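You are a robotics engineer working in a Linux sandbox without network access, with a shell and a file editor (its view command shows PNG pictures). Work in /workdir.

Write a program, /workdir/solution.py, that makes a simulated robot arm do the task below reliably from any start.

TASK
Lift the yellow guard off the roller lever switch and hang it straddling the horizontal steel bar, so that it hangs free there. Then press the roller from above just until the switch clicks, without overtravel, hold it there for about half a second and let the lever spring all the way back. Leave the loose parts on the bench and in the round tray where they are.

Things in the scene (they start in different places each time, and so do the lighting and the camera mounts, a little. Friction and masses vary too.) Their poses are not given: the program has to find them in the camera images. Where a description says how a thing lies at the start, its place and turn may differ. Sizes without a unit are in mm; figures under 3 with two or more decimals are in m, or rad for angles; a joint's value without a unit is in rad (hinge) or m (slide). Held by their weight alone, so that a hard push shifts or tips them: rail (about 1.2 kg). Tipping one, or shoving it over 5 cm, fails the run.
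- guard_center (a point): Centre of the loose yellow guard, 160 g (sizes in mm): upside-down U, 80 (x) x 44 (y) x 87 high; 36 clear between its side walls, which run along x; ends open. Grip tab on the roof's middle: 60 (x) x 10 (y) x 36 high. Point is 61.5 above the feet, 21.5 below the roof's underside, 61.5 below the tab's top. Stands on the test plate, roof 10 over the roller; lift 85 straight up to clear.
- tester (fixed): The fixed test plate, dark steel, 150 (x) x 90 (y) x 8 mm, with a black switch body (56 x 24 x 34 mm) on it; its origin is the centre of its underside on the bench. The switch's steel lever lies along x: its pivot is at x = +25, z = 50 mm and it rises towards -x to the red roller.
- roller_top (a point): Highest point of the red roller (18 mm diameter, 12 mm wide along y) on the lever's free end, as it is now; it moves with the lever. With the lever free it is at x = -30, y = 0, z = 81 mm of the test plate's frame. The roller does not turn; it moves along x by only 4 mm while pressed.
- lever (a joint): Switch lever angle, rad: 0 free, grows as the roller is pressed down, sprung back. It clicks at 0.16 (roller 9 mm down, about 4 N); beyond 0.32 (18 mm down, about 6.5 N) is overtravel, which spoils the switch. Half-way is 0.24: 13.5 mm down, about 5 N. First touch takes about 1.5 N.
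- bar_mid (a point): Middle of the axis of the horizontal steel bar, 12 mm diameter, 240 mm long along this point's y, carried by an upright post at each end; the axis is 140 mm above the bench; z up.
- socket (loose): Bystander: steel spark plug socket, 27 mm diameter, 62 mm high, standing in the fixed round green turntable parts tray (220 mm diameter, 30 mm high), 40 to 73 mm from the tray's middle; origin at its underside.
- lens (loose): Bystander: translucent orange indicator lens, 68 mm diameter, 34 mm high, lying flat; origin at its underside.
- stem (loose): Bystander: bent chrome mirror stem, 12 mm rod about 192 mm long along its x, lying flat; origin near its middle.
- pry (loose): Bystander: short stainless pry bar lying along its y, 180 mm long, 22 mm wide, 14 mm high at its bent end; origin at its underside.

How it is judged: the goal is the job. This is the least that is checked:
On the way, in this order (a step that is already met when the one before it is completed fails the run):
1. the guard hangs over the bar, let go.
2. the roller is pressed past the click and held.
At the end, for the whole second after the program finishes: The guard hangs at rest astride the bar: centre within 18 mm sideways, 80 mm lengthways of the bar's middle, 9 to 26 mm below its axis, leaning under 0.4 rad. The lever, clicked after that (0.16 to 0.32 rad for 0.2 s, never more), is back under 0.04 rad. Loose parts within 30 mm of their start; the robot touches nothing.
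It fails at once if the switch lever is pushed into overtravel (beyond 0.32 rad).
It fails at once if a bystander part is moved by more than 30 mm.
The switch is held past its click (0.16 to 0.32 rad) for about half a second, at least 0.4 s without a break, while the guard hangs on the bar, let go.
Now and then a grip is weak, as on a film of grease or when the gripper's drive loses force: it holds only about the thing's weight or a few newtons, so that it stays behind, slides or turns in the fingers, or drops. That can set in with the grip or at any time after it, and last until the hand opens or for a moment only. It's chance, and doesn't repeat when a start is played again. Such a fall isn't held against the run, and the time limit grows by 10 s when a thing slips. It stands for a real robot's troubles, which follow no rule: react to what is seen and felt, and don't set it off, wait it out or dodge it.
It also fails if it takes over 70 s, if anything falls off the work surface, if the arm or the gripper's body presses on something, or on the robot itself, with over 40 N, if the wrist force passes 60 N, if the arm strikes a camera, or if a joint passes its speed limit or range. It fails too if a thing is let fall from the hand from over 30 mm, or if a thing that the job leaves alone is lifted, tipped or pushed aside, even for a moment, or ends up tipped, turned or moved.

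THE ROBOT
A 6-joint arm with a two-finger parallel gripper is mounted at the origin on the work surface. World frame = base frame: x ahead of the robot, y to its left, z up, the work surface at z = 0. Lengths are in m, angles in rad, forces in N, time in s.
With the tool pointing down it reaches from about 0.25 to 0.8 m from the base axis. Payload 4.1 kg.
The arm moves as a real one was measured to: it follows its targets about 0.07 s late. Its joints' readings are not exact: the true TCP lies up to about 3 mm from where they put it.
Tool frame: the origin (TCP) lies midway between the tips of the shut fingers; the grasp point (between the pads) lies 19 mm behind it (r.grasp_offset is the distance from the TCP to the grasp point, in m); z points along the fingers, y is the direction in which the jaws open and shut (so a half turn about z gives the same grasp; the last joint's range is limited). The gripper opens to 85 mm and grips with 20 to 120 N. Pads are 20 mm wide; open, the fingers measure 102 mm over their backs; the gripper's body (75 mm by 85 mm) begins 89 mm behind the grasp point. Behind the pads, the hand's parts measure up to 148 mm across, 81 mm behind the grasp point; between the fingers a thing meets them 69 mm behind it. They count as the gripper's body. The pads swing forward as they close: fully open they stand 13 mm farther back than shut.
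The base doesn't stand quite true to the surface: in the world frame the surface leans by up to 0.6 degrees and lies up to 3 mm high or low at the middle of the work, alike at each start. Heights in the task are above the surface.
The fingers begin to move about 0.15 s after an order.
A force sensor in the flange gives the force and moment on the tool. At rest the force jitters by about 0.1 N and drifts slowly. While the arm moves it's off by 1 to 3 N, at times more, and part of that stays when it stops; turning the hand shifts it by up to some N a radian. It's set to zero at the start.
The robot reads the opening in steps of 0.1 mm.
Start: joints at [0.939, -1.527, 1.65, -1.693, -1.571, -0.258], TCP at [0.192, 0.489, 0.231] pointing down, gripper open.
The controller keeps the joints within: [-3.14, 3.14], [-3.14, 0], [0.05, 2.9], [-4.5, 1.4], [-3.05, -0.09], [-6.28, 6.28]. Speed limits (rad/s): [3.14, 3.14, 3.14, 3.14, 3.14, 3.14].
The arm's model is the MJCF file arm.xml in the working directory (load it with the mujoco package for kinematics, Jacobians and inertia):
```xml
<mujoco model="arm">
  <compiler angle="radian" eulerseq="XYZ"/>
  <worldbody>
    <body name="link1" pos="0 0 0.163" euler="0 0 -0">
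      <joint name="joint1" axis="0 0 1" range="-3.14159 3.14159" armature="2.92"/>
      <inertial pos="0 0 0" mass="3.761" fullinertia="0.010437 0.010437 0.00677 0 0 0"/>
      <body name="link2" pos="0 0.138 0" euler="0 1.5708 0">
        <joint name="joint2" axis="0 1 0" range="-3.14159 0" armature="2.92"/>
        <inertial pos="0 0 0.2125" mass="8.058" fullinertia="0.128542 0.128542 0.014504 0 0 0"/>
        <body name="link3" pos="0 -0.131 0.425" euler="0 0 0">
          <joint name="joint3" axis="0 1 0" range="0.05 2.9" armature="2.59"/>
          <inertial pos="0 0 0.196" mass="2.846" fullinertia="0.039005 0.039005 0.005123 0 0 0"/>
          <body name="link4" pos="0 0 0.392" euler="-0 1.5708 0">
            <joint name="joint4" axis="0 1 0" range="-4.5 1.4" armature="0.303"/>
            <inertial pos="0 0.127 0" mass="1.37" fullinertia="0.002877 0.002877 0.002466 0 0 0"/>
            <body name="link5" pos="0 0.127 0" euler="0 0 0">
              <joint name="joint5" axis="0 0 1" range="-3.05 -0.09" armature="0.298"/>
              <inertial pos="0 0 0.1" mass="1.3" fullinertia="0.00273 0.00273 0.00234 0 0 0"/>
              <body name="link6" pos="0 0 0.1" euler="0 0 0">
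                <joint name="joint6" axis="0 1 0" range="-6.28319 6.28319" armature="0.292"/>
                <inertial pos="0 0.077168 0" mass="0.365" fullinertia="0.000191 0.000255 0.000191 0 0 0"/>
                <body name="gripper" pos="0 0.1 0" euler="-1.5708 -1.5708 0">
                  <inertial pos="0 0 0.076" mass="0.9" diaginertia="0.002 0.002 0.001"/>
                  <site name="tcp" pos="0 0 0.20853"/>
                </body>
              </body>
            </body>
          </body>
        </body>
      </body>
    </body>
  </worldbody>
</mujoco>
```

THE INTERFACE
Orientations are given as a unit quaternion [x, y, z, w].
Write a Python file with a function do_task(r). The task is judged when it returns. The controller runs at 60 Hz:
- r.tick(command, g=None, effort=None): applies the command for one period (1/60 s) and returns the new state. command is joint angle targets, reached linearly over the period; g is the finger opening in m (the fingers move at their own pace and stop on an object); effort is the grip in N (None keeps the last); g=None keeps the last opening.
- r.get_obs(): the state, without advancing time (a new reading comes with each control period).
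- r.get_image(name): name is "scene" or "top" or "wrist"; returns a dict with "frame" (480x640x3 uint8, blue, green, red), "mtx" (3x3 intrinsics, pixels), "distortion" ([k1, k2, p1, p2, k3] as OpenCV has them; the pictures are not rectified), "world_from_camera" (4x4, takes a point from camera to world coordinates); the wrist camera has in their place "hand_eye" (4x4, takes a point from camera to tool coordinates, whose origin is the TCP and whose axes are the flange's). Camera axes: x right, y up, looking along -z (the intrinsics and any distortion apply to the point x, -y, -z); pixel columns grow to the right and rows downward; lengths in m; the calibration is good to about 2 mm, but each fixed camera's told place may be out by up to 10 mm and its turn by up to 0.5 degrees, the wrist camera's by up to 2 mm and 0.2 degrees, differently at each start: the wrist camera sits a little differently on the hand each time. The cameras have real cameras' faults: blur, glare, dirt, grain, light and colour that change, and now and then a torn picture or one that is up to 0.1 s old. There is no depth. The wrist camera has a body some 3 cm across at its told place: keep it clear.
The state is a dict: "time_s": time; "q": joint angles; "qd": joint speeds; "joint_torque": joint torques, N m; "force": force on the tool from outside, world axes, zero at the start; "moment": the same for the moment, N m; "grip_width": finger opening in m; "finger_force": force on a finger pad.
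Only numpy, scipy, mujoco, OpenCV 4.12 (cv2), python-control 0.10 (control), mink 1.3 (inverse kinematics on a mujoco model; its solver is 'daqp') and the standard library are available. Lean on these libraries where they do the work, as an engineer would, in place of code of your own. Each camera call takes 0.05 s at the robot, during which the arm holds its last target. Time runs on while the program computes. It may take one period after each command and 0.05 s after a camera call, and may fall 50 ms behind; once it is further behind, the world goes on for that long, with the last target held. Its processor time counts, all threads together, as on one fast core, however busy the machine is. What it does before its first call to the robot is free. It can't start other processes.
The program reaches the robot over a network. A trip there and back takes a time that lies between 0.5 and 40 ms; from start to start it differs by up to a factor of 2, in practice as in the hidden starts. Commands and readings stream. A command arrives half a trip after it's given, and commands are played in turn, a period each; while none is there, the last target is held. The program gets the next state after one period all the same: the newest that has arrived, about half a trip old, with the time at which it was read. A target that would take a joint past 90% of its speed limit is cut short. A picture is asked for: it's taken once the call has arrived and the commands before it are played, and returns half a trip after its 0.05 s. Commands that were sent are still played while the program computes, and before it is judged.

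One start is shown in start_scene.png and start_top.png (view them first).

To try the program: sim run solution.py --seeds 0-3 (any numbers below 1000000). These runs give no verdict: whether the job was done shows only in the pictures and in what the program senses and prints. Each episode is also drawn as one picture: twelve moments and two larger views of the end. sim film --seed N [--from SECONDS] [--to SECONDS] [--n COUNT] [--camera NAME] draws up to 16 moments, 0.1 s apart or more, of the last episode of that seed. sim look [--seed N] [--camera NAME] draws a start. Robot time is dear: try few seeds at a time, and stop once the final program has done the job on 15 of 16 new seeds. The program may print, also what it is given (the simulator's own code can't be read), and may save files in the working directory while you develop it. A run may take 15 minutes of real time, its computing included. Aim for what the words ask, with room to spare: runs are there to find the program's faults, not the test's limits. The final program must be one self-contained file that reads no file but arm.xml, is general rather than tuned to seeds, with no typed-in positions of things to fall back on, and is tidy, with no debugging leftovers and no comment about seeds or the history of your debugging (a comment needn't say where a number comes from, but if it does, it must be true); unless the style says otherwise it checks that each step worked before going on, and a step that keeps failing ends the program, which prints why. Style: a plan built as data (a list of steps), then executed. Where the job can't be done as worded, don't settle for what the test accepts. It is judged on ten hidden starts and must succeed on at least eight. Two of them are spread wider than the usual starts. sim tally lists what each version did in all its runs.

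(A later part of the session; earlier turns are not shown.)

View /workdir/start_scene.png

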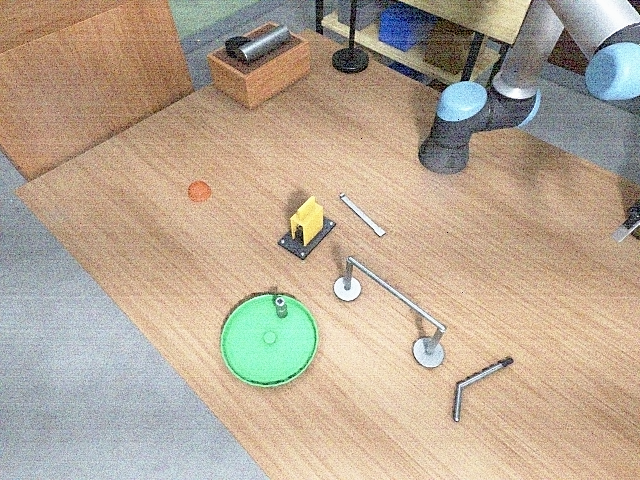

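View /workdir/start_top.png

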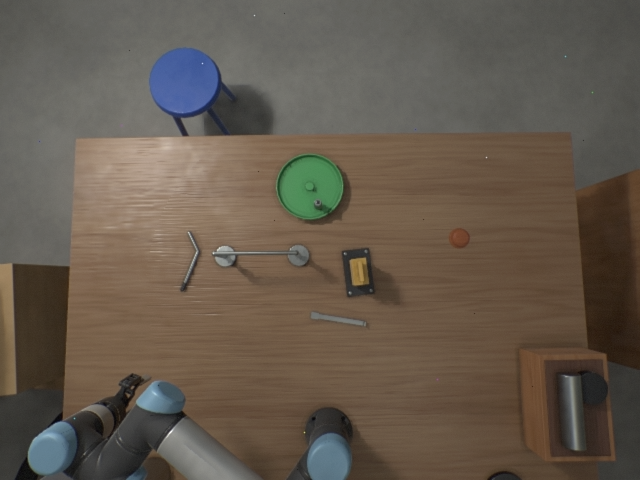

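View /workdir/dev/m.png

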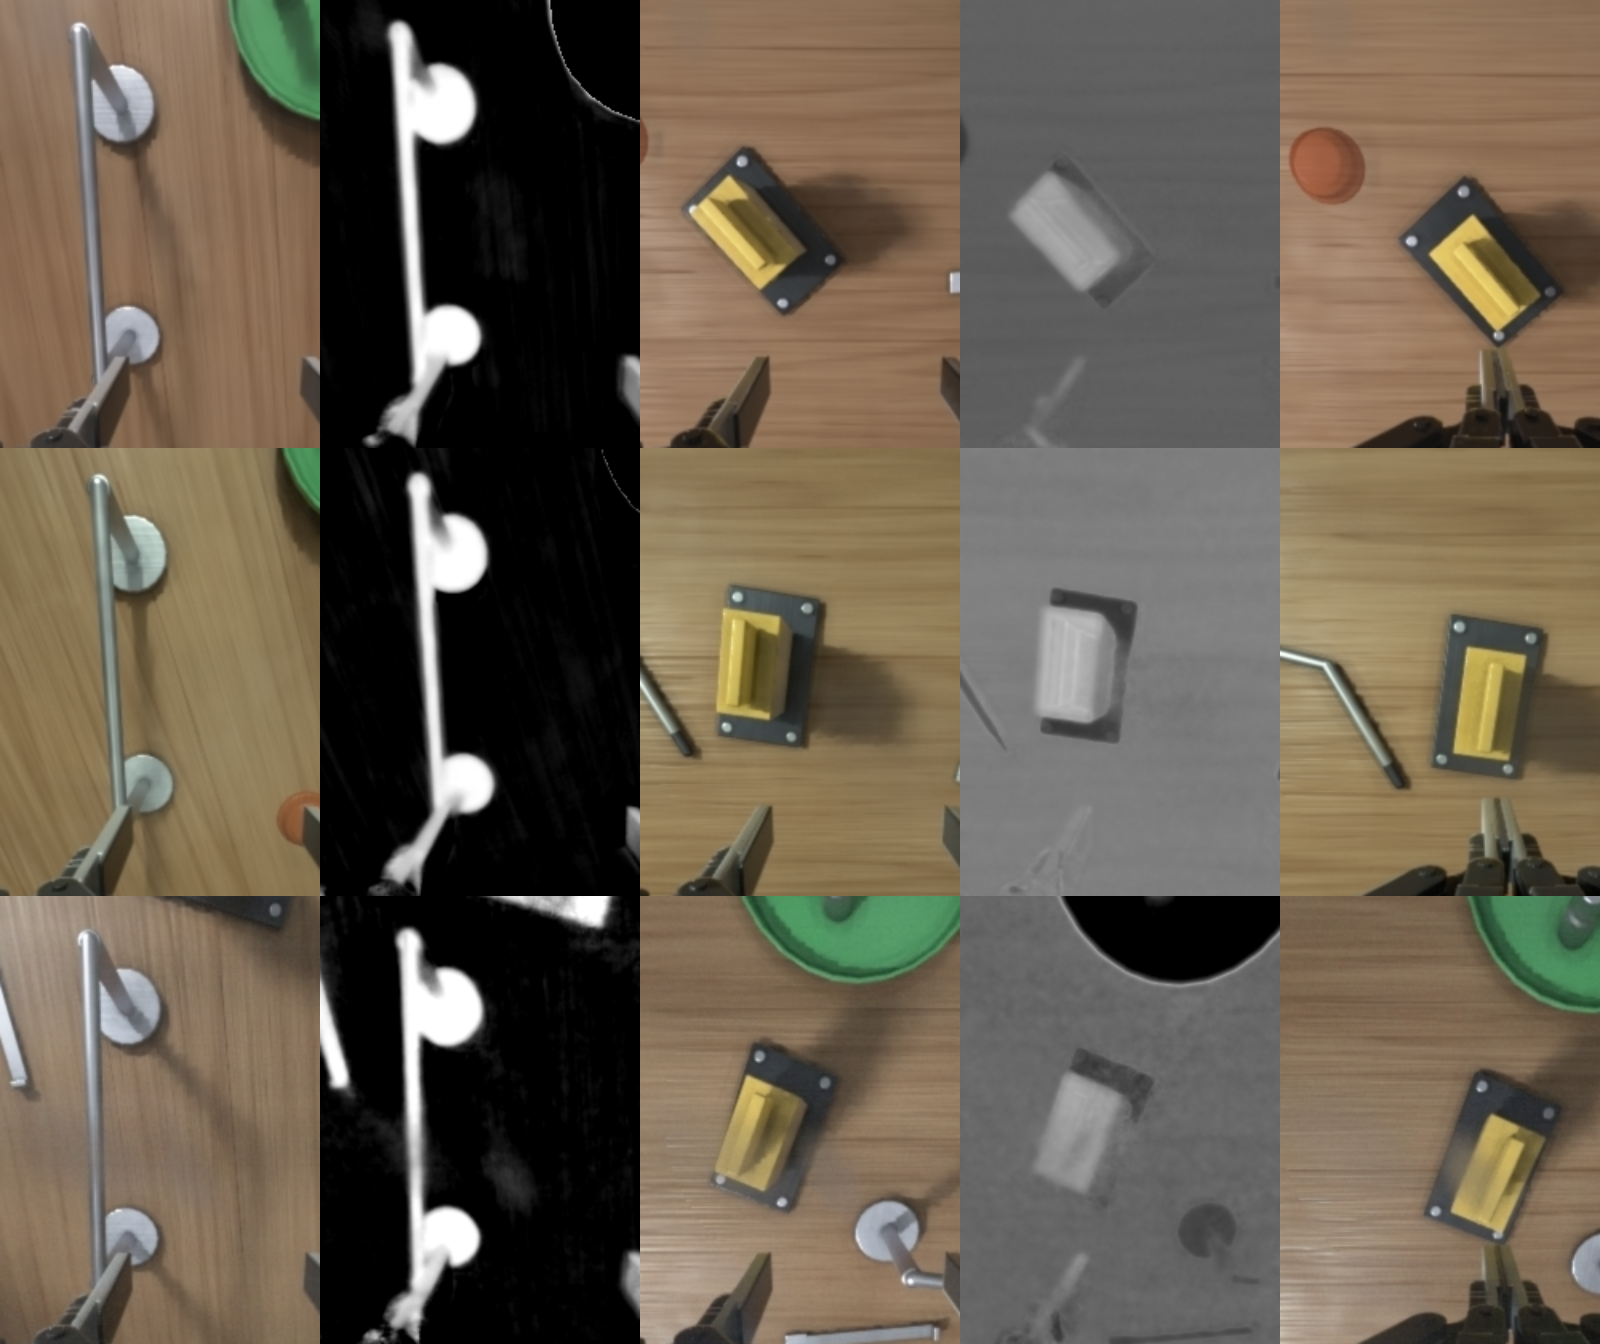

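```bash
cd /workdir; cat > solution.py <<'E'
"""Hang the yellow guard on the steel bar, then click the roller switch.

The fixed cameras say roughly where things are, outlines fitted to wrist
pictures say exactly where, and the force sensor finds the contacts. The job is
the list PLAN at the end. Poses are 4x4 matrices; units are m, rad, N and s.
"""
from collections import Counter, deque
from dataclasses import dataclass
from itertools import product
from typing import Callable

import cv2
import mink
import mujoco
import numpy as np
from scipy import ndimage
from scipy.interpolate import CubicSpline
from scipy.optimize import least_squares
from scipy.spatial.transform import Rotation, Slerp

cv2.setNumThreads(1)

# Sizes of the things.
BAR_HEIGHT, BAR_RADIUS, BAR_HALF = 0.140, 0.006, 0.120
FOOT_HEIGHT, FOOT_RADIUS, POST_RADIUS = 0.008, 0.035, 0.008
GUARD_HALF = np.array([0.040, 0.022, 0.0615])
ROOF_UNDERSIDE, ROOF_TOP, TAB_MIDDLE = 0.0215, 0.0255, 0.0435  # above the guard's centre
TAB_LENGTH, TAB_THICKNESS = 0.060, 0.010
ROLLER_HEIGHT, ROLLER_RADIUS = 0.072, 0.009
LEVER_PRELOAD, LEVER_RATE = 1.5, 275.0  # N, N/m

# How the robot works.
PERIOD = 1 / 60
JOINT_SPEED = 1.9
TRAVEL_HEIGHT = 0.22  # fingertips pass over the hanging guard
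CARRY_HEIGHT = BAR_HEIGHT + BAR_RADIUS + GUARD_HALF[2] + 0.03  # of the guard's centre
OPEN, GRIP_FORCE = 0.085, 60.0
PRESS_DEPTH, PRESS_HOLD = 0.0135, 0.45
MAX_TRIES = 3


class StepFailed(Exception):
    """A step did not have the effect it should have."""


def require(condition, reason):
    if not condition:
        raise StepFailed(reason)


# ---------------------------------------------------------------- geometry

def shift(x=0.0, y=0.0, z=0.0):
    pose = np.eye(4)
    pose[:3, 3] = x, y, z
    return pose


def turn(axes, angles):
    pose = np.eye(4)
    pose[:3, :3] = Rotation.from_euler(axes, angles).as_matrix()
    return pose


DOWN = turn("x", np.pi)


def apply(pose, points):
    return np.asarray(points) @ pose[:3, :3].T + pose[:3, 3]


def heading(pose):
    return np.arctan2(pose[1, 0], pose[0, 0])


def lean(pose):
    """Angle between the pose's z axis and straight up."""
    return np.arccos(np.clip(pose[2, 2], -1, 1))


def angle_between(a, b):
    return Rotation.from_matrix(a[:3, :3].T @ b[:3, :3]).magnitude()


def box(xs, ys, zs):
    return np.array(list(product(xs, ys, zs)))


def cylinder(radius, low, high):
    angles = np.linspace(0, 2 * np.pi, 20, endpoint=False)
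    return np.array([(radius * np.cos(a), radius * np.sin(a), z)
                     for a in angles for z in (low, high)])


# A shape is a list of convex parts, each given by its corners. The rail's frame
# lies on the bench, under the bar's middle, with x along the bar.
GUARD = [
    box((-0.04, 0.04), (0.018, 0.022), (-GUARD_HALF[2], ROOF_TOP)),
    box((-0.04, 0.04), (-0.022, -0.018), (-GUARD_HALF[2], ROOF_TOP)),
    box((-0.04, 0.04), (-0.022, 0.022), (ROOF_UNDERSIDE, ROOF_TOP)),
    box((-0.03, 0.03), (-0.005, 0.005), (ROOF_UNDERSIDE, GUARD_HALF[2])),
]
RAIL = [apply(shift(z=BAR_HEIGHT) @ turn("y", np.pi / 2),
              cylinder(BAR_RADIUS, -BAR_HALF, BAR_HALF))]
RAIL += [part + (end, 0, 0) for end in (-BAR_HALF, BAR_HALF)
         for part in (cylinder(FOOT_RADIUS, 0, FOOT_HEIGHT), cylinder(POST_RADIUS, 0, BAR_HEIGHT))]
ROLLER = [apply(turn("x", np.pi / 2), cylinder(ROLLER_RADIUS, -0.006, 0.006))]
SWITCH = [box((-0.045, 0.045), (-0.015, 0.015), (0, ROLLER_HEIGHT + ROLLER_RADIUS))]


def hand_shape(opening):
    """Boxes around the gripper's body, links and pads, in the tool frame."""
    inner, tip = opening / 2, -0.013 * (opening / OPEN) ** 2
    parts = [box((-0.038, 0.038), (-0.043, 0.043), (-0.16, -0.105)),
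             box((-0.02, 0.02), (-0.074, 0.074), (-0.125, -0.08))]
    for side in (-1, 1):
        parts += [box((-0.02, 0.02), (side * inner / 2, side * (inner + 0.032)), (-0.08, tip - 0.045)),
                  box((-0.011, 0.011), (side * inner, side * (inner + 0.009)), (tip - 0.045, tip))]
    return parts


def clearance(points, shape, pose):
    """Least distance from the points to the bounding boxes of a shape's parts."""
    local = apply(np.linalg.inv(pose), points)
    return min(np.linalg.norm(local - np.clip(local, part.min(0), part.max(0)), axis=1).min()
               for part in shape)


# ------------------------------------------------------------------ vision

class View:
    """A picture, its camera, and maps from 0 to 1 of where it is yellow, steel or red."""

    WOOD = np.array([88.0, 116.0, 152.0])  # colours are balanced to make the bench look so

    def __init__(self, image, intrinsics, distortion, camera):
        self.intrinsics, self.distortion = np.asarray(intrinsics), np.asarray(distortion)
        self.eye = camera[:3, 3]
        self.from_world = np.linalg.inv(camera @ DOWN)  # into OpenCV's camera axes
        self.hidden = np.zeros(image.shape[:2], bool)
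        middle = image[60:380:4, 120:520:4].reshape(-1, 3).astype(float)
        warmth = middle[:, 2] - middle[:, 0]
        wood = np.median(middle[warmth >= np.median(warmth)], axis=0)
        self.image = cv2.GaussianBlur(np.float32(image * self.WOOD / (wood + 1)), (0, 0), 0.6)
        b, g, r = cv2.split(self.image)
        warm = (r - b) / (r + b + 10)
        around = cv2.medianBlur(np.uint8(255 * np.clip(warm, 0, 1)), 81) / np.float32(255)
        maps = {"yellow": 2.2 * (np.minimum(r, g) - b - abs(r - g)) / (np.maximum(r, g) + 20),
                "steel": (around - warm) / (around + 0.03) * (g < 1.2 * r + 10),
                "red": 2.5 * ((r - g - abs(g - b)) / (r + 20) - 0.12)}
        self.colour = {name: np.clip(values, 0, 1) for name, values in maps.items()}

    def project(self, points):
        local = apply(self.from_world, points)
        local[:, 2] = np.maximum(local[:, 2], 0.01)
        return cv2.projectPoints(local, np.zeros(3), np.zeros(3),
                                 self.intrinsics, self.distortion)[0][:, 0]

    def ray(self, pixel):
        flat = cv2.undistortPoints(np.float64([[pixel]]), self.intrinsics, self.distortion)
        direction = np.append(flat, 1) @ self.from_world[:3, :3]
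        return direction / np.linalg.norm(direction)

    def sees(self, pixels):
        return ndimage.map_coordinates(self.hidden, pixels.T[::-1], order=0, cval=1) == 0

    def silhouette(self, shape, pose):
        mask = np.zeros(self.hidden.shape, np.uint8)
        for part in shape:
            hull = cv2.convexHull(np.int32(16 * self.project(apply(pose, part))))
            cv2.fillConvexPoly(mask, hull, 1, shift=4)
        return mask

    def hide(self, shape, pose):
        """Ignore the pixels that a shape covers."""
        self.hidden |= cv2.dilate(self.silhouette(shape, pose), np.ones((9, 9))) > 0

    def from_above(self, colour, grid, height):
        """The colour map resampled on a horizontal grid at the given height."""
        cell_to_world = np.array([[0, grid.cell, grid.corner[0]], [grid.cell, 0, grid.corner[1]],
                                  [0, 0, height], [0, 0, 1]])
        maps = cv2.initUndistortRectifyMap(
            self.intrinsics, self.distortion, np.linalg.inv(self.from_world[:3] @ cell_to_world),
            np.eye(3), grid.size[::-1], cv2.CV_32FC1)
        return cv2.remap(self.colour[colour] * ~self.hidden, *maps, cv2.INTER_LINEAR)

    def blob(self, colour, point, reach):
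        """Mask of the largest patch of a colour within reach of a point."""
        span = (-reach, reach)
        near = (self.silhouette([box(span, span, span)], shift(*point)) > 0) & ~self.hidden
        values = cv2.medianBlur(self.colour[colour], 3) * near
        labels, count = ndimage.label(values > max(0.15, 0.3 * values.max()))
        require(count, f"nothing {colour} in the picture")
        return labels == 1 + np.bincount(labels.ravel())[1:].argmax()

    def outline(self, shape, pose):
        """Points of the shape on its visible outline, and the outward normals in the picture."""
        points, normals = [], []
        for part in shape:
            pixels = self.project(apply(pose, part))
            hull = cv2.convexHull(np.float32(pixels), returnPoints=False).ravel()
            for i, j in zip(hull, np.roll(hull, -1)):
                du, dv = pixels[j] - pixels[i]
                length = np.hypot(du, dv)
                count = int(np.ceil(length / 4))
                for k in range(count):
                    points.append(part[i] + (k + 0.5) / count * (part[j] - part[i]))
                    normals.append((dv / length, -du / length))
        points, normals = np.array(points), np.array(normals)
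        beyond = self.project(apply(pose, points)) + 2.5 * normals
        covered = ndimage.map_coordinates(self.silhouette(shape, pose), beyond.T[::-1], order=0)
        keep = (covered == 0) & self.sees(beyond)
        return points[keep], normals[keep]

    def edges(self, colour, pixels, normals, reach):
        """Where the colour ends along each normal, and whether that edge is distinct."""
        steps = np.arange(-reach - 2, reach + 2.1, 0.5)
        lines = np.float32(pixels[:, None] + steps[:, None] * normals[:, None])
        values = cv2.remap(self.colour[colour], lines, None, cv2.INTER_LINEAR)
        colours = cv2.remap(self.image, lines, None, cv2.INTER_LINEAR)
        fall = np.maximum(values[:, :-8] - values[:, 8:], 0)
        sharpness = np.linalg.norm(colours[:, 3:-5] - colours[:, 5:-3], axis=2)
        best = (fall * np.sqrt(sharpness)).argmax(axis=1)
        rows = np.arange(len(best))
        return lines[rows, best + 4], fall[rows, best] > 0.1


@dataclass
class Grid:
    """Square cells over the bench; rows run along x, columns along y."""
    corner: tuple
    size: tuple
    cell: float = 0.005

    def place(self, index):
        return np.add(self.corner, self.cell * np.array(index))

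    def spots(self, values, radius):
        """How much a disc at each cell stands out from the ring around it."""
        n = int(1.5 * radius / self.cell) + 1
        distance = np.hypot(*np.mgrid[-n:n + 1, -n:n + 1]) * self.cell / radius
        disc, ring = distance < 0.95, (distance > 1.1) & (distance < 1.5)
        return cv2.filter2D(values, -1, disc / disc.sum() - ring / ring.sum())

    def lines(self, values, yaw, half_length):
        """How much a thin line through each cell stands out from its two sides."""
        n = int(half_length / self.cell) + 1
        x, y = np.mgrid[-n:n + 1, -n:n + 1] * self.cell
        within = abs(x * np.cos(yaw) + y * np.sin(yaw)) < half_length
        across = abs(x * np.sin(yaw) - y * np.cos(yaw))
        line, sides = (within * np.exp(-((across - d) / 0.005) ** 2) for d in (0, 0.018))
        return cv2.filter2D(values, -1, line / line.sum() - sides / sides.sum())


WORKSPACE = Grid(corner=(0.15, -0.7), size=(160, 280))


def search_guard(views):
    """Rough centre of the guard: the yellow spot on which the views agree best."""
    heights = (0.03, 0.07, 0.11, 0.15)
    scores = np.array([sum(WORKSPACE.spots(view.from_above("yellow", WORKSPACE, z), 0.045)
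                           for view in views) for z in heights])
    require(scores.max() > 0.1, "the guard is not in sight")
    level, *cell = np.unravel_index(scores.argmax(), scores.shape)
    return np.append(WORKSPACE.place(cell), heights[level])


def search_rail(views, grid):
    """Rough pose of the rail: a steel line at the bar's height with a disc under each end."""
    yaws = np.radians(np.arange(0, 180, 3))
    total = 0
    for view in views:
        feet = grid.spots(view.from_above("steel", grid, FOOT_HEIGHT), FOOT_RADIUS)
        bar = view.from_above("steel", grid, BAR_HEIGHT)
        scores = []
        for yaw in yaws:
            end = np.array([np.cos(yaw), np.sin(yaw)]) * BAR_HALF / grid.cell
            cues = [ndimage.maximum_filter(grid.lines(bar, yaw, BAR_HALF), 3),
                    ndimage.shift(feet, end, order=1), ndimage.shift(feet, -end, order=1)]
            scores.append(np.cbrt(np.maximum(cues, 0).prod(axis=0)))
        # Widened peaks let cameras agree despite their calibration errors.
        total += ndimage.maximum_filter(scores, (3, 5, 5), mode="wrap") + 0.3 * np.array(scores)
    require(total.max() > 0.3, "the rail is not in sight")
    index, *cell = np.unravel_index(total.argmax(), total.shape)
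    return shift(*grid.place(cell)) @ turn("z", yaws[index])


def triangulate(views, masks):
    """The point nearest to the rays through the masks' centres."""
    rays = [view.ray(ndimage.center_of_mass(mask)[::-1]) for view, mask in zip(views, masks)]
    across = [np.eye(3) - np.outer(ray, ray) for ray in rays]
    return np.linalg.solve(sum(across), sum(a @ view.eye for a, view in zip(across, views)))


def fit_outline(views, colour, shape, guess, spread, reaches=(10, 5, 3, 2)):
    """Fit a shape's outline to a colour's edges, searching fewer pixels each round.

    spread says how far the guess may be out along and about its own x, y and z.
    Returns the pose and the share of the outline that lies on an edge.
    """
    def pose_at(change):
        change = change * spread
        return guess @ shift(*change[:3]) @ turn("xyz", change[3:])

    def misses(change):
        pose = pose_at(change)
        return np.concatenate([((view.project(apply(pose, points)) - edges) * normals).sum(axis=1)
                               for view, points, normals, edges in matches])

    best = np.zeros(6)
    for reach in reaches:
        matches, total, current = [], 0, pose_at(best)
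        for view in views:
            points, normals = view.outline(shape, current)
            total += len(points)
            if len(points):
                edges, found = view.edges(colour, view.project(apply(current, points)), normals, reach)
                if found.any():
                    matches.append((view, points[found], normals[found], edges[found]))
        if not matches:
            return guess, 0.0
        best = least_squares(lambda change: np.append(misses(change), change), best,
                             loss="soft_l1", f_scale=0.7, ftol=1e-3, max_nfev=12).x
    return pose_at(best), np.sum(abs(misses(best)) < 1.5) / total


def fit_guard(views, near):
    """Pose of the guard, whether it stands upright, lies on a side or stands on an end."""
    masks = [view.blob("yellow", near, 0.09) for view in views]
    centre = triangulate(views, masks)

    def overlap(pose):
        drawn = [(view.silhouette(GUARD, pose) > 0) & ~view.hidden for view in views]
        return np.mean([np.count_nonzero(a & b) / np.count_nonzero(a | b)
                        for a, b in zip(drawn, masks)])

    fits = []
    rests = [np.eye(4)] + [turn(axis, a) for axis in "xy" for a in (-np.pi / 2, np.pi / 2)]
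    for rest in rests:
        guess = max((shift(*centre) @ turn("z", yaw) @ rest
                     for yaw in np.radians(np.arange(0, 180, 15))), key=overlap)
        fits.append(fit_outline(views, "yellow", GUARD, guess, [0.02] * 3 + [0.3] * 3,
                                reaches=(12, 8, 5, 3, 2)))
    return max(fits, key=lambda fit: fit[1] + overlap(fit[0]))


def fit_rail(views, rough):
    guess = search_rail(views, Grid(corner=rough[:2, 3] - 0.225, size=(90, 90)))
    if guess[:3, 0] @ rough[:3, 0] < 0:
        guess = guess @ turn("z", np.pi)
    return fit_outline(views, "steel", RAIL, guess, [0.01, 0.01, 0.005, 0.001, 0.001, 0.1],
                       reaches=(6, 3, 2))


def fit_roller(views, tester):
    near = apply(tester, (0, 0, ROLLER_HEIGHT))
    centre = triangulate(views, [view.blob("red", near, 0.042) for view in views])
    return fit_outline(views, "red", ROLLER, shift(*centre) @ turn("z", heading(tester)),
                       [0.005] * 3 + [0.001] * 3, reaches=(3, 2))


# ------------------------------------------------------------------- robot

class Robot:
    """Tool moves, gripper, force readings and pictures on top of the joint interface."""

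    def __init__(self, r):
        self.kinematics = mink.Configuration(mujoco.MjModel.from_xml_path("arm.xml"))
        self.task = mink.FrameTask("tcp", "site", position_cost=1.0, orientation_cost=0.3)
        self.limits = [mink.ConfigurationLimit(self.kinematics.model, min_distance_from_limits=0.1)]
        self.r = r
        self.state = r.get_obs()
        self.command = np.array(self.state["q"])
        self.forces = deque([self.state["force"]], maxlen=30)

    def forward(self, q):
        self.kinematics.update(q)
        return self.kinematics.get_transform_frame_to_world("tcp", "site").as_matrix()

    def inverse(self, pose, q):
        self.kinematics.update(q)
        self.task.set_target(mink.SE3.from_matrix(pose))
        for _ in range(20):
            step = mink.solve_ik(self.kinematics, [self.task], 1.0, "daqp", 1e-6, limits=self.limits)
            self.kinematics.integrate_inplace(step, 1.0)
            if np.linalg.norm(self.task.compute_error(self.kinematics)) < 2e-5:
                return self.kinematics.q
        raise StepFailed(f"the arm cannot reach {pose[:3, 3].round(3)}")

    @property
    def tool(self):
        return self.forward(self.state["q"])

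    @property
    def target(self):
        return self.forward(self.command)

    @property
    def opening(self):
        return self.state["grip_width"]

    def force(self, samples):
        return np.mean(list(self.forces)[-samples:], axis=0)

    def tick(self, opening=None, effort=None):
        self.state = self.r.tick(self.command, opening, effort)
        self.forces.append(self.state["force"])

    def wait(self, seconds):
        for _ in range(round(seconds / PERIOD)):
            self.tick()

    def route(self, q, goal):
        """Joint angles along the tool's way from q to the goal, curving around the base."""
        ends = np.array([self.forward(q), goal])
        x, y, z = ends[:, :3, 3].T
        polar = np.column_stack([np.hypot(x, y), np.arctan2(y, x), z])
        rotation = Slerp([0, 1], Rotation.from_matrix(ends[:, :3, :3]))
        count = 3 + int(np.linalg.norm(goal[:3, 3] - ends[0, :3, 3]) / 0.05 + angle_between(*ends) / 0.3)
        knots = [q]
        for s in np.linspace(0, 1, count)[1:]:
            radius, bearing, height = (1 - s) * polar[0] + s * polar[1]
            pose = shift(radius * np.cos(bearing), radius * np.sin(bearing), height)
            pose[:3, :3] = rotation(s).as_matrix()
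            knots.append(self.inverse(pose, knots[-1]))
        return CubicSpline(np.linspace(0, 1, count), knots)

    def move(self, goal, speed=0.4, acceleration=2.0, force_limit=20.0):
        """Minimum-jerk move at a mean speed; backs off and fails if the hand meets something."""
        route = self.route(self.command, goal)
        distance = np.linalg.norm(goal[:3, 3] - self.target[:3, 3])
        sweep = abs(route(np.linspace(0, 1, 20), 1)).max()
        duration = max(0.2, distance / speed, np.sqrt(5.8 * distance / acceleration),
                       1.875 * sweep / JOINT_SPEED, np.sqrt(0.7 * sweep))
        before, trail = self.force(6), deque([self.command], maxlen=15)
        for u in np.linspace(0, 1, int(duration / PERIOD) + 2)[1:]:
            self.command = route(u ** 3 * (10 - 15 * u + 6 * u * u))
            self.tick()
            if np.linalg.norm(self.force(2) - before) > force_limit:
                for command in reversed(trail):
                    self.command = command
                    self.tick()
                self.wait(0.2)
                raise StepFailed("the hand met something on its way")
            trail.append(self.command)

    def creep(self, goal, speed):
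        """Move at a steady, low speed, yielding after each period so that the caller can stop."""
        route = self.route(self.command, goal)
        count = int(np.linalg.norm(goal[:3, 3] - self.target[:3, 3]) / speed / PERIOD) + 2
        for s in np.linspace(0, 1, count)[1:]:
            self.command = route(s)
            self.tick()
            yield

    def rise(self, height):
        """Go straight up until the TCP is at least this high."""
        missing = height - self.target[2, 3]
        if missing > 0.002:
            self.move(shift(z=missing) @ self.target)

    def grip(self, opening, effort=GRIP_FORCE):
        """Move the fingers and wait until they stand still."""
        self.tick(opening, effort)
        self.wait(0.25)
        for _ in range(20):
            before = self.opening
            self.wait(0.1)
            if abs(self.opening - before) < 0.0002:
                break

    def look(self, camera):
        """A view from the median of three pictures, which is rid of tears and some grain."""
        self.wait(0.25)
        shots = [self.r.get_image(camera) for _ in range(3)]
        self.tick()
        image, shot = np.median([s["frame"] for s in shots], axis=0), shots[0]
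        if camera != "wrist":
            return View(image, shot["mtx"], shot["distortion"], np.array(shot["world_from_camera"]))
        view = View(image, shot["mtx"], shot["distortion"], self.tool @ shot["hand_eye"])
        view.hide(hand_shape(self.opening), self.tool)
        return view

    def survey(self, frame, places):
        """Wrist views with the tool pointing down at each place, given in a frame."""
        poses = [frame @ shift(*place) @ DOWN for place in places]
        here = self.target[:3, 3]
        if np.linalg.norm(poses[-1][:3, 3] - here) < np.linalg.norm(poses[0][:3, 3] - here):
            poses.reverse()
        views = []
        for pose in poses:
            self.move(pose)
            views.append(self.look("wrist"))
        return views


# ------------------------------------------------------------------- steps

@dataclass
class Grasp:
    hand: np.ndarray  # the tool in the guard's frame
    width: float      # of the tab between the pads
    hung: np.ndarray  # the pose on the bar to which this grasp can take the guard

    @property
    def opening(self):
        return min(OPEN, self.width + 0.035)


@dataclass
class Job:
    """The robot and what it has found out so far."""
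    robot: Robot
    rail: np.ndarray = None
    tester: np.ndarray = None      # on the bench, under the guard as first seen
    guard_near: np.ndarray = None  # where to look for the guard next, if known
    guard: np.ndarray = None
    grasp: Grasp = None
    held: np.ndarray = None        # the guard in the tool frame
    roller: np.ndarray = None
    pressed: bool = False


def spot_things(job):
    views = [job.robot.look("top"), job.robot.look("scene")]
    job.rail = search_rail(views, WORKSPACE)
    job.guard_near = search_guard(views)


def measure_rail(job):
    views = job.robot.survey(job.rail, [(-0.08, y, TRAVEL_HEIGHT) for y in (-0.06, 0.08)])
    rail, match = fit_rail(views, job.rail)
    require(match > 0.5 and abs(rail[2, 3]) < 0.015, "the rail's outline does not match the pictures")
    job.rail = rail


def measure_guard(job):
    robot = job.robot
    near, job.guard_near = job.guard_near, None
    robot.tick(OPEN)
    if near is None:
        robot.rise(TRAVEL_HEIGHT)
        robot.move(robot.home)
        near = search_guard([robot.look("top"), robot.look("scene")])
    frame = shift(*near[:2]) @ turn("z", np.arctan2(near[1], near[0]))
    views = robot.survey(frame, [(-0.09, -0.08, TRAVEL_HEIGHT), (-0.03, 0, TRAVEL_HEIGHT),
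                                 (-0.09, 0.08, TRAVEL_HEIGHT)])
    job.guard, match = fit_guard(views, near)
    require(match > 0.55, "the guard's outline does not match the pictures")
    if job.tester is None:
        job.tester = shift(*job.guard[:2, 3]) @ turn("z", heading(job.guard))
        job.guard = shift(z=job.guard[2, 3]) @ job.tester


def choose_grasp(job):
    """Take the grasp of the tab that keeps the hand most upright, picking up and hanging.

    A guard that has fallen over is taken on a slant, so that the hand can right it.
    """
    robot = job.robot
    hung = job.rail @ shift(z=BAR_HEIGHT + BAR_RADIUS - ROOF_UNDERSIDE)
    grasps = []
    for quarter, slant, flip in product(range(4), np.radians([0, -25, 25, -45, 45]), (0, np.pi)):
        # As deep as leaves the pads' corners 5 mm above the roof.
        depth = (TAB_MIDDLE - ROOF_TOP - 0.005 - 0.011 * abs(np.sin(slant))) / np.cos(slant)
        hand = shift(z=TAB_MIDDLE) @ turn("ZY", (quarter * np.pi / 2, slant)) @ DOWN @ shift(z=depth)
        grasps.append(Grasp(hand, TAB_LENGTH if quarter % 2 else TAB_THICKNESS, hung @ turn("z", flip)))

    def awkwardness(grasp):
        pick, hang = job.guard @ grasp.hand, grasp.hung @ grasp.hand
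        return (lean(pick @ DOWN) ** 2 + lean(hang @ DOWN) ** 2 + 8 * grasp.width
                + 0.03 * angle_between(pick, hang) + 0.03 * angle_between(hang, job.rail @ DOWN))

    def is_clear(grasp):
        pick = job.guard @ grasp.hand
        points = np.vstack([box(*np.linspace(part.min(0), part.max(0), 6).T)
                            for part in hand_shape(grasp.opening)])
        points = np.vstack([apply(pick @ shift(z=-back), points) for back in (0, 0.025, 0.05)])
        return lean(pick @ DOWN) < 1.0 and min(points[:, 2].min(), clearance(points, RAIL, job.rail),
                                               clearance(points, SWITCH, job.tester)) > 0.005

    def is_in_reach(grasp):
        q = robot.command
        try:
            for guard, lift in product((job.guard, grasp.hung), (0, 0.15)):
                q = robot.route(q, shift(z=lift) @ guard @ grasp.hand)(1)
                require(0.4 < q[2] < 2.6, "the elbow would be too straight or too folded")
        except StepFailed:
            return False
        return True

    job.grasp = next((grasp for grasp in sorted(grasps, key=awkwardness)
                      if is_clear(grasp) and is_in_reach(grasp)), None)
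    require(job.grasp, "the hand cannot get at the guard's tab")


def see_held_guard(job):
    """The guard's pose in the tool frame. The camera's offset in it cancels that in the rail's."""
    robot = job.robot
    require(abs(robot.opening - job.grasp.width) < 0.004, "the tab is not between the fingers")
    view = robot.look("wrist")
    pads = shift(z=-robot.r.grasp_offset)
    in_pads = np.linalg.inv(pads) @ job.held
    # Between flat pads the guard can only slide along them or turn about their normal.
    moved, match = fit_outline([view], "yellow", [apply(in_pads, part) for part in GUARD],
                               robot.tool @ pads, [0.003, 0.003, 0.01, 0.002, 0.1, 0.005],
                               reaches=(14, 8, 4, 2))
    require(match > 0.4, "the guard is not seen in the hand")
    return np.linalg.inv(robot.tool) @ moved @ in_pads


def grip_guard(job):
    robot = job.robot
    pick = job.guard @ job.grasp.hand
    ready = pick @ shift(z=-0.05)
    robot.tick(job.grasp.opening)
    robot.move(shift(z=max(0, TRAVEL_HEIGHT - ready[2, 3])) @ ready)
    robot.move(ready, force_limit=10)
    robot.move(pick, speed=0.05, force_limit=8)
    robot.grip(0)
    job.held = np.linalg.inv(job.grasp.hand)
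    job.held = see_held_guard(job)


def lift_guard(job):
    """Lift a little and see that the guard comes along, then lift it clear."""
    robot = job.robot
    up = job.guard[:3, 2] if lean(job.guard) < 0.6 else np.array([0, 0, 1.0])
    robot.move(shift(*0.02 * up) @ robot.target, speed=0.05)
    held = see_held_guard(job)
    require(np.linalg.norm(held[:3, 3] - job.held[:3, 3]) < 0.008, "the guard slides in the fingers")
    height = max(0.05, CARRY_HEIGHT - (robot.target @ job.held)[2, 3])
    robot.move(shift(*height * up / up[2]) @ robot.target, speed=0.15, acceleration=1.0)
    job.held = see_held_guard(job)


def over_bar(job, height):
    """The tool pose that holds the guard at this height above its place on the bar."""
    return shift(z=height) @ job.grasp.hung @ np.linalg.inv(job.held)


def carry_guard(job):
    robot = job.robot
    height = CARRY_HEIGHT - job.grasp.hung[2, 3]
    robot.rise(over_bar(job, height)[2, 3] - 0.005)
    robot.move(over_bar(job, height), acceleration=1.2)
    job.held = see_held_guard(job)
    robot.move(over_bar(job, height - 0.015))


def seat_guard(job):
    """Lower the guard astride the bar until its roof is felt to rest on it."""
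    robot = job.robot
    robot.move(over_bar(job, 0.035), speed=0.06, force_limit=6)
    job.held = see_held_guard(job)
    robot.move(over_bar(job, 0.012), speed=0.03, force_limit=5)
    require(robot.touch_down(0.03, 0.008), "the guard's roof did not meet the bar")


def release_guard(job):
    robot = job.robot
    robot.grip(job.grasp.opening)
    job.held = None
    require(robot.opening > job.grasp.width + 0.01, "the fingers did not open")
    robot.move(robot.target @ shift(z=-0.05), speed=0.1)
    robot.rise(TRAVEL_HEIGHT)


def check_guard_hangs(job):
    views = job.robot.survey(job.rail, [(-0.08, y, TRAVEL_HEIGHT + 0.01) for y in (-0.06, 0.06)])
    job.guard, match = fit_outline(views, "yellow", GUARD, job.grasp.hung, [0.01] * 3 + [0.2] * 3,
                                   reaches=(14, 8, 5, 3, 2))
    require(match > 0.4, "the guard is not seen on the bar")
    along, aside, height = apply(np.linalg.inv(job.rail), job.guard[:3, 3])
    require(abs(along) < 0.06 and abs(aside) < 0.012 and 0.009 < BAR_HEIGHT - height < 0.026
            and lean(job.guard) < 0.3, "the guard does not hang squarely on the bar")


def see_roller(job):
    """Measure the roller's pose, with the pads' width along the lever."""
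    robot = job.robot
    frame = min((job.tester, job.tester @ turn("z", np.pi)),
                key=lambda pose: angle_between(pose @ DOWN, robot.target))
    robot.rise(TRAVEL_HEIGHT)
    views = robot.survey(frame, [(-0.07, y, TRAVEL_HEIGHT) for y in (-0.11, 0.09)])
    roller, match = fit_roller(views, frame)
    require(match > 0.5 and abs(roller[2, 3] - ROLLER_HEIGHT) < 0.012,
            "the roller is not seen at its height")
    return roller


def measure_roller(job):
    job.robot.tick(0, GRIP_FORCE)
    job.roller = see_roller(job)


def first_touch(heights, forces, expected):
    """The height at which the lever's spring law, plus a sensor offset, best explains the forces."""
    tops = expected + np.arange(-0.008, 0.008, 0.0001)
    depth = tops[:, None] - np.array(heights)
    spring = (depth > 0) * (LEVER_PRELOAD + LEVER_RATE * depth)
    return tops[np.var(np.array(forces) - spring, axis=1).argmin()]


def press_roller(job):
    """Feel for the roller with shut fingertips, then press it midway between click and overtravel."""
    robot = job.robot
    require(robot.opening < 0.003, "the fingers are not shut")
    top = job.roller[2, 3] + ROLLER_RADIUS
    on_top = shift(*job.roller[:2, 3], top) @ turn("z", heading(job.roller)) @ DOWN
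    robot.move(shift(z=TRAVEL_HEIGHT - 0.02 - top) @ on_top)
    robot.move(shift(z=0.009) @ on_top, speed=0.15)
    robot.wait(0.4)
    free = robot.force(12)[2]
    heights, forces = [], []
    for _ in robot.creep(shift(z=-0.011) @ on_top, 0.007):
        heights.append(robot.tool[2, 3])
        forces.append(robot.force(1)[2])
        if robot.force(8)[2] - free > 2.8:
            break
    require(robot.force(8)[2] - free > LEVER_PRELOAD, "the roller was not felt")
    top = first_touch(heights, forces, top)
    robot.wait(0.15)
    robot.move(shift(z=top - PRESS_DEPTH - robot.tool[2, 3]) @ robot.target, speed=0.02)
    robot.wait(PRESS_HOLD)
    load = robot.force(15)[2]
    robot.move(shift(z=PRESS_DEPTH + 0.008) @ robot.target, speed=0.04)
    robot.wait(0.3)
    load -= (free + robot.force(10)[2]) / 2
    print(f"held the roller down with {load:.1f} N")
    require(load > 4.0, "the force stayed short of the click's")


def check_lever_is_back(job):
    require(see_roller(job)[2, 3] > job.roller[2, 3] - 0.002, "the lever has not sprung back")


def let_go(job):
    """After a failed step: set down whatever is in the hand, open it and draw back."""
    robot = job.robot
    if job.held is None:
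        return
    if robot.opening > 0.004:
        require(robot.touch_down(robot.target[2, 3] - 0.01, 0.025), "nowhere to set the guard down")
    release_guard(job)


@dataclass
class Step:
    action: Callable      # does the step and checks it, raising StepFailed
    retry_from: Callable  # the action at which the plan resumes if it fails


PLAN = [
    Step(spot_things, retry_from=spot_things),
    Step(measure_rail, retry_from=spot_things),
    Step(measure_guard, retry_from=measure_guard),
    Step(choose_grasp, retry_from=measure_guard),
    Step(grip_guard, retry_from=measure_guard),
    Step(lift_guard, retry_from=measure_guard),
    Step(carry_guard, retry_from=measure_guard),
    Step(seat_guard, retry_from=measure_rail),
    Step(release_guard, retry_from=release_guard),
    Step(check_guard_hangs, retry_from=measure_rail),
    Step(measure_roller, retry_from=measure_roller),
    Step(press_roller, retry_from=measure_roller),
    Step(check_lever_is_back, retry_from=check_lever_is_back),
]


def do_task(r):
    job = Job(Robot(r))
    actions = [step.action for step in PLAN]
    failures = Counter()
    index = 0
    while index < len(PLAN):
        step = PLAN[index]
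        name = step.action.__name__
        try:
            step.action(job)
        except StepFailed as reason:
            failures[name] += 1
            print(f"{job.robot.state['time_s']:5.1f} s  {name} failed: {reason}")
            let_go(job)
            if failures[name] == MAX_TRIES:
                print(f"giving up: {name} failed {MAX_TRIES} times")
                return
            index = actions.index(step.retry_from)
        else:
            print(f"{job.robot.state['time_s']:5.1f} s  {name} done")
            index += 1
E
python - <<'E'
s=open('/workdir/solution.py').read()
s=s.replace('''    def rise(self, height):''','''    def touch_down(self, distance, speed):
        """Go down until something bears the load, and rest there; False if nothing does."""
        self.wait(0.2)
        trail = deque([self.command], maxlen=9)
        for _ in self.creep(shift(z=-distance) @ self.target, speed):
            if self.force(2)[2] - np.median(self.forces, axis=0)[2] > 2.0:
                self.command = trail[0]  # the arm lags: this is about where it touched
                self.wait(0.15)
                return True
            trail.append(self.command)
        return False

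    def rise(self, height):''')
s=s.replace('''maxlen=30)
''','''maxlen=30)
        self.home = self.target  # out of the fixed cameras' way
''')
open('/workdir/solution.py','w').write(s)
E
cat > dev/t1.py <<'E'
import sys;sys.path.insert(0,'.')
from solution import *
import pickle,glob,time
np.set_printoptions(precision=4,suppress=True)
def P(T):return (T[:3,3]*1000).round(1),Rotation.from_matrix(T[:3,:3]).as_euler('xyz',degrees=True).round(2)
def draw(v,shape,T,z=3,h=130,w=70):
    I=cv2.resize(np.uint8(np.clip(v.image,0,255)),None,fx=z,fy=z,interpolation=cv2.INTER_CUBIC)
    p,n=v.outline(shape,T);px=v.project(apply(T,p))
    for a in px:cv2.circle(I,tuple(np.int32((a+.5)*z)),1,(255,0,0),-1)
    return cv2.getRectSubPix(I,(2*w*z,2*h*z),tuple((px.min(0)+px.max(0))/2*z))
if __name__=='__main__':
  R=[]
  for f in sorted(glob.glob('dev/d1_*')):
    D,L=pickle.load(open(f,'rb'));V=[];t=time.time()
    for tag,x,T in D:
        v=View(*x);V.append(v)
        if tag in('rail','guard'):v.hide(hand_shape(.085),T)
    print('views',time.time()-t);t=time.time()
    g=search_guard(V[:2]);r=search_rail(V[:2],WORKSPACE);print(g,P(r),time.time()-t);t=time.time()
    T,m=fit_rail(V[2:4],r);print('rail',P(T),m,time.time()-t)
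    T2,m=fit_rail(V[4:5],r);print('rail',P(T2),m);t=time.time()
    G,m=fit_guard(V[5:8],g);print('guard',P(G),m,time.time()-t)
    G2,m=fit_guard(V[5:7],g);print('guard',P(G2),m)
    R.append(np.hstack([draw(V[2],RAIL,T),np.vstack([draw(V[i],GUARD,G,h=65,w=50) for i in(5,6)])]))
  cv2.imwrite('dev/m.png',np.hstack(R))
E
python dev/t1.py
```

View /workdir/dev/m.png

```text
views 0.1369946002960205
[0.42 0.32 0.07] (array([ 575., -135.,    0.]), array([ 0.,  0., 84.])) 0.6463253498077393
rail (array([ 569.7, -129.1,   -2.4]), array([ 0.02, -0.06, 83.91])) 0.7965517241379311 0.1679673194885254
rail (array([ 569. , -129.6,   -0.7]), array([-0.01, -0.01, 83.85])) 0.7230769230769231
guard (array([417.9, 323.7,  71. ]), array([ 2.41, -0.74, 40.93])) 0.914179104477612 0.27822208404541016
guard (array([417.8, 323.6,  70.4]), array([ 2.33, -0.59, 40.92])) 0.8895348837209303
views 0.09047126770019531
[0.49  0.275 0.07 ] (array([ 465., -270.,    0.]), array([ 0.,  0., 72.])) 0.6214919090270996
rail (array([ 473.4, -267.8,   -4.8]), array([-0.01, -0.1 , 72.73])) 0.706081081081081 0.17090892791748047
rail (array([ 473.1, -268.3,   -3.8]), array([-0.03, -0.01, 72.86])) 0.6136363636363636
guard (array([500.3, 276.4,  69.5]), array([ -2.39,  -2.76, 171.87])) 0.8530465949820788 0.29938602447509766
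guard (array([500.3, 277.6,  69.5]), array([ -5.78,  -3.23, 172.14])) 0.7864583333333334
views 0.10224246978759766
[0.64 0.14 0.07] (array([ 520., -105.,    0.]), array([ 0.,  0., 84.])) 0.6465189456939697
rail (array([ 516.2, -105.6,   -1.6]), array([ 0.  , -0.04, 82.33])) 0.7651245551601423 0.16832470893859863
rail (array([ 516.4, -105.5,   -0.7]), array([ 0.01, -0.01, 82.34])) 0.734375
guard (array([634.9, 134.3,  70.2]), array([ -0.14,  -0.69, 157.54])) 0.8825757575757576 0.2790815830230713
guard (array([635.1, 136.3,  70.1]), array([ -5.08,  -2.24, 158.11])) 0.865
```

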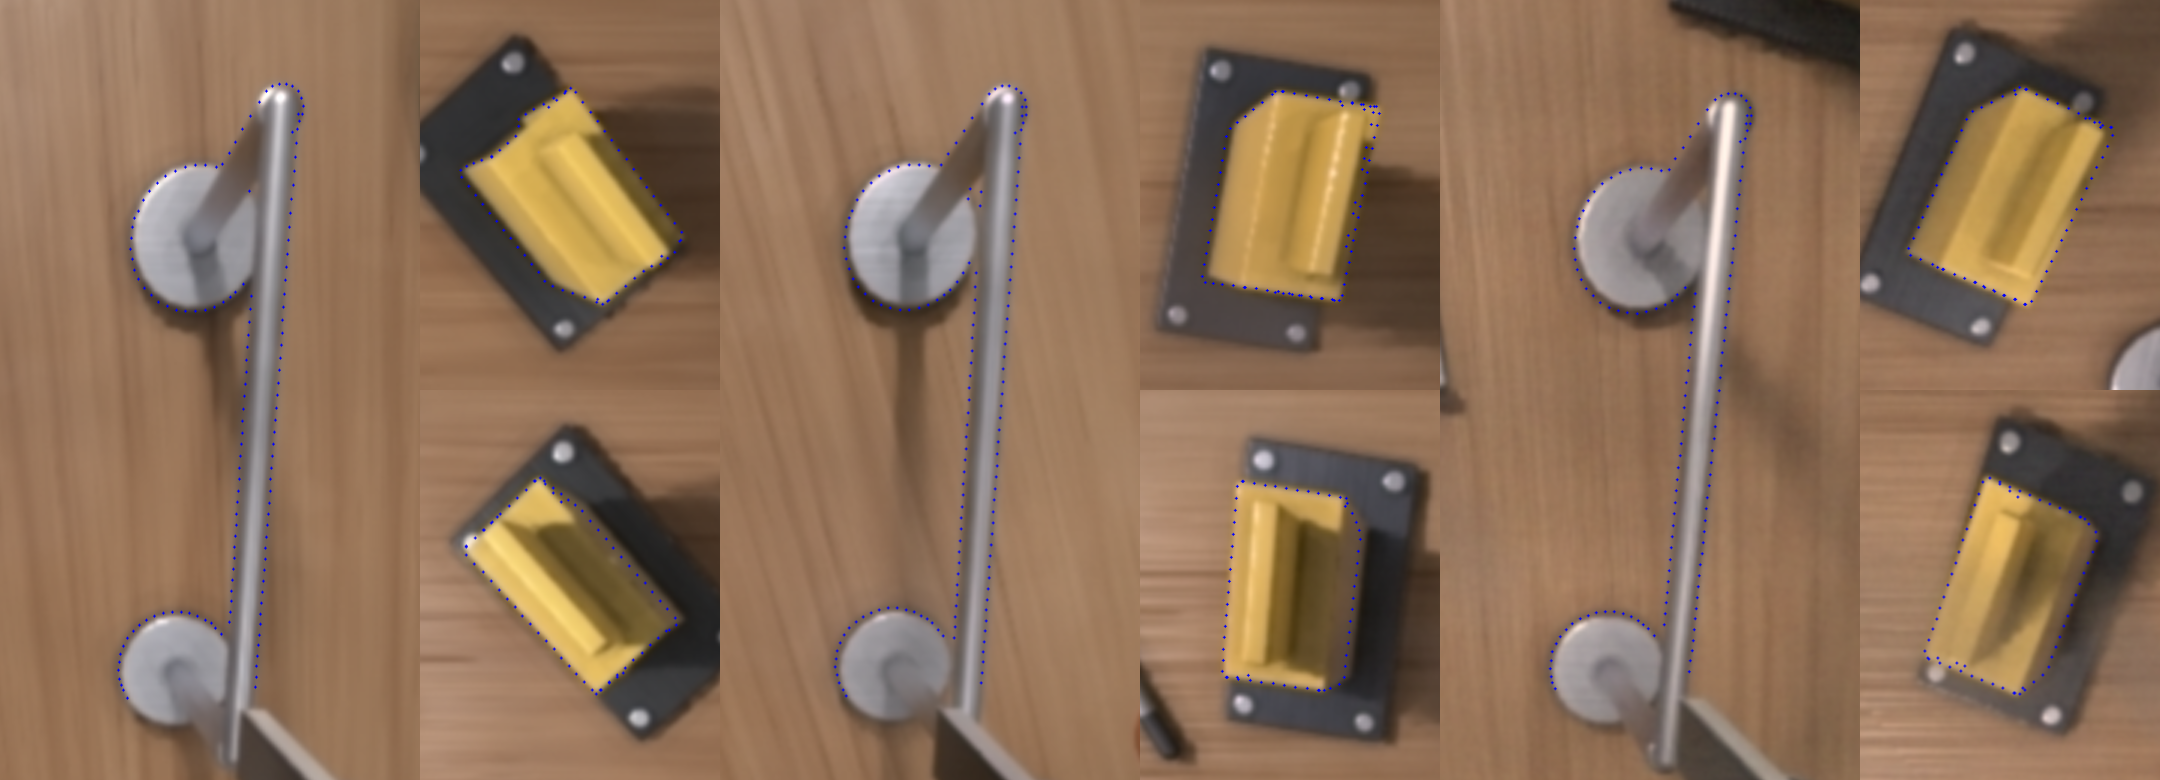

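```bash
cd /workdir; python - <<'E'
s=open('/workdir/solution.py').read()
s=s.replace('''    return max(fits, key=lambda fit: fit[1] + overlap(fit[0]))
''','''    pose, match = max(fits, key=lambda fit: fit[1] + overlap(fit[0]))
    # Shaded walls bias the tilt, so a guard that is nearly level is taken to be level.
    axis = abs(pose[2, :3]).argmax()
    levelling = Rotation.align_vectors([0, 0, 1], pose[:3, axis] * np.sign(pose[2, axis]))[0]
    if levelling.magnitude() > 0.13:
        return pose, match
    pose[:3, :3] = levelling.as_matrix() @ pose[:3, :3]
    return fit_outline(views, "yellow", GUARD, pose, [0.01] * 3 + list(0.1 * np.eye(3)[axis]),
                       reaches=(4, 2))
''')
s=s.replace('''        job.guard = shift(z=job.guard[2, 3]) @ job.tester
''','').replace('''    pressed: bool = False
''','')
open('/workdir/solution.py','w').write(s)
E
cat > dev/hook.py <<'E'

import pickle as _pk
_L=dict(views=[],ticks=[],steps=[],fits=[]);_cur=['']
def _P(T):return '%s %s'%((T[:3,3]*1000).round(1),Rotation.from_matrix(T[:3,:3]).as_euler('xyz',degrees=True).round(1))
np.set_printoptions(suppress=True)
_vi=View.__init__
def _v(s,*a):_vi(s,*a);_L['views'].append([_cur[0],(np.uint8(a[0]),)+a[1:]])
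View.__init__=_v
_lk=Robot.look
def _l(s,c):
    v=_lk(s,c);_L['views'][-1]+=[c,s.tool,s.opening,s.state['time_s']];return v
Robot.look=_l
_tk=Robot.tick
_inject=None
def _t(s,*a):
    if _inject:a=_inject(s,a)
    _tk(s,*a);_L['ticks'].append((_cur[0],s.command,s.state))
Robot.tick=_t
_fo=fit_outline
def _f(*a,**k):
    x=_fo(*a,**k);_L['fits'].append(x);return x
fit_outline=_f
_sh=see_held_guard
def see_held_guard(job):
    x=_sh(job);print('      held',_P(x),'m %.2f w %.1f ff %.0f'%(_L['fits'][-1][1],job.robot.opening*1e3,job.robot.state['finger_force']));return x
_ft=first_touch
def first_touch(h,f,e):
    x=_ft(h,f,e);print('      touch-vision %.1f mm'%((x-e)*1e3));return x
def _w(fn):
    def g(job):
        _cur[0]=fn.__name__;n=len(_L['fits'])
        try:fn(job)
        finally:
            _L['steps'].append((fn.__name__,{k:(vars(v) if k=='grasp' and v else v) for k,v in vars(job).items() if k!='robot'}))
            if fn.__name__[:5] in('measu','check') and len(_L['fits'])>n:
                T,m=_L['fits'][-1]
                if 'hangs' in fn.__name__:T=np.linalg.inv(job.rail)@T
                print('      fit',_P(T),'m %.2f'%m)
            if fn.__name__=='seat_guard':print('      seat dz %.1f'%(1e3*(job.robot.tool[2,3]-over_bar(job,0)[2,3])))
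    g.__name__=fn.__name__;return g
_W={s.action:_w(s.action) for s in PLAN}
for _s in PLAN:_s.action,_s.retry_from=_W[_s.action],_W[_s.retry_from]
_do=do_task
def do_task(r):
    try:_do(r)
    finally:
        g=_L['steps'][0][1]['guard_near'];n='dev/log_%d_%d_%d.pkl'%(g[0]*1000,g[1]*1000,len(_L['ticks']));print(n);_pk.dump(_L,open(n,'wb'))
E
python dev/t1.py | grep guard; cat solution.py dev/hook.py > dev/run.py; sim run dev/run.py --seeds 2
```

```text
guard (array([418.1, 322.9,  70.9]), array([ 0.  ,  0.  , 40.72])) 0.9107806691449815 0.3093109130859375
guard (array([418. , 322.9,  69.9]), array([ 0.  ,  0.  , 40.82])) 0.8953488372093024
guard (array([501.1, 275.5,  68.8]), array([  0.  ,   0.  , 171.82])) 0.8875968992248062 0.3027324676513672
guard (array([501.1, 275.5,  68.1]), array([  0. ,   0. , 172.2])) 0.8263473053892215
guard (array([635. , 134.1,  70.3]), array([  0.  ,   0.  , 157.49])) 0.8609022556390977 0.30089688301086426
guard (array([635.1, 134.3,  69.5]), array([  0. ,   0. , 157.8])) 0.8313953488372093
seed 2: ran (23.48 s, 2.0 s of it while the program computed)
  peaks (forces smoothed over 0.04 s; joint_speed as a share of its limit): {'wrist_N': 2.59, 'joint_speed': 0.59}
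  printed:
      1.0 s  spot_things done
          fit [574.7 -87.2  -1.6] [ 0.  -0.1 69.2] m 0.79
      5.1 s  measure_rail done
          fit [607.6 150.2  65.5] [  0.    0.  170.8] m 0.42
      9.2 s  measure_guard failed: the guard's outline does not match the pictures
          fit [607.2 150.1  66.2] [ 0.   0.  -8.8] m 0.49
     15.3 s  measure_guard failed: the guard's outline does not match the pictures
          fit [607.1 149.8  67.2] [ 0.   0.  -8.8] m 0.47
     21.8 s  measure_guard failed: the guard's outline does not match the pictures
    giving up: measure_guard failed 3 times
    dev/log_610_165_973.pkl
seed 2 drawn, picture: /workdir/pics/film_5_2.png
1 run
```

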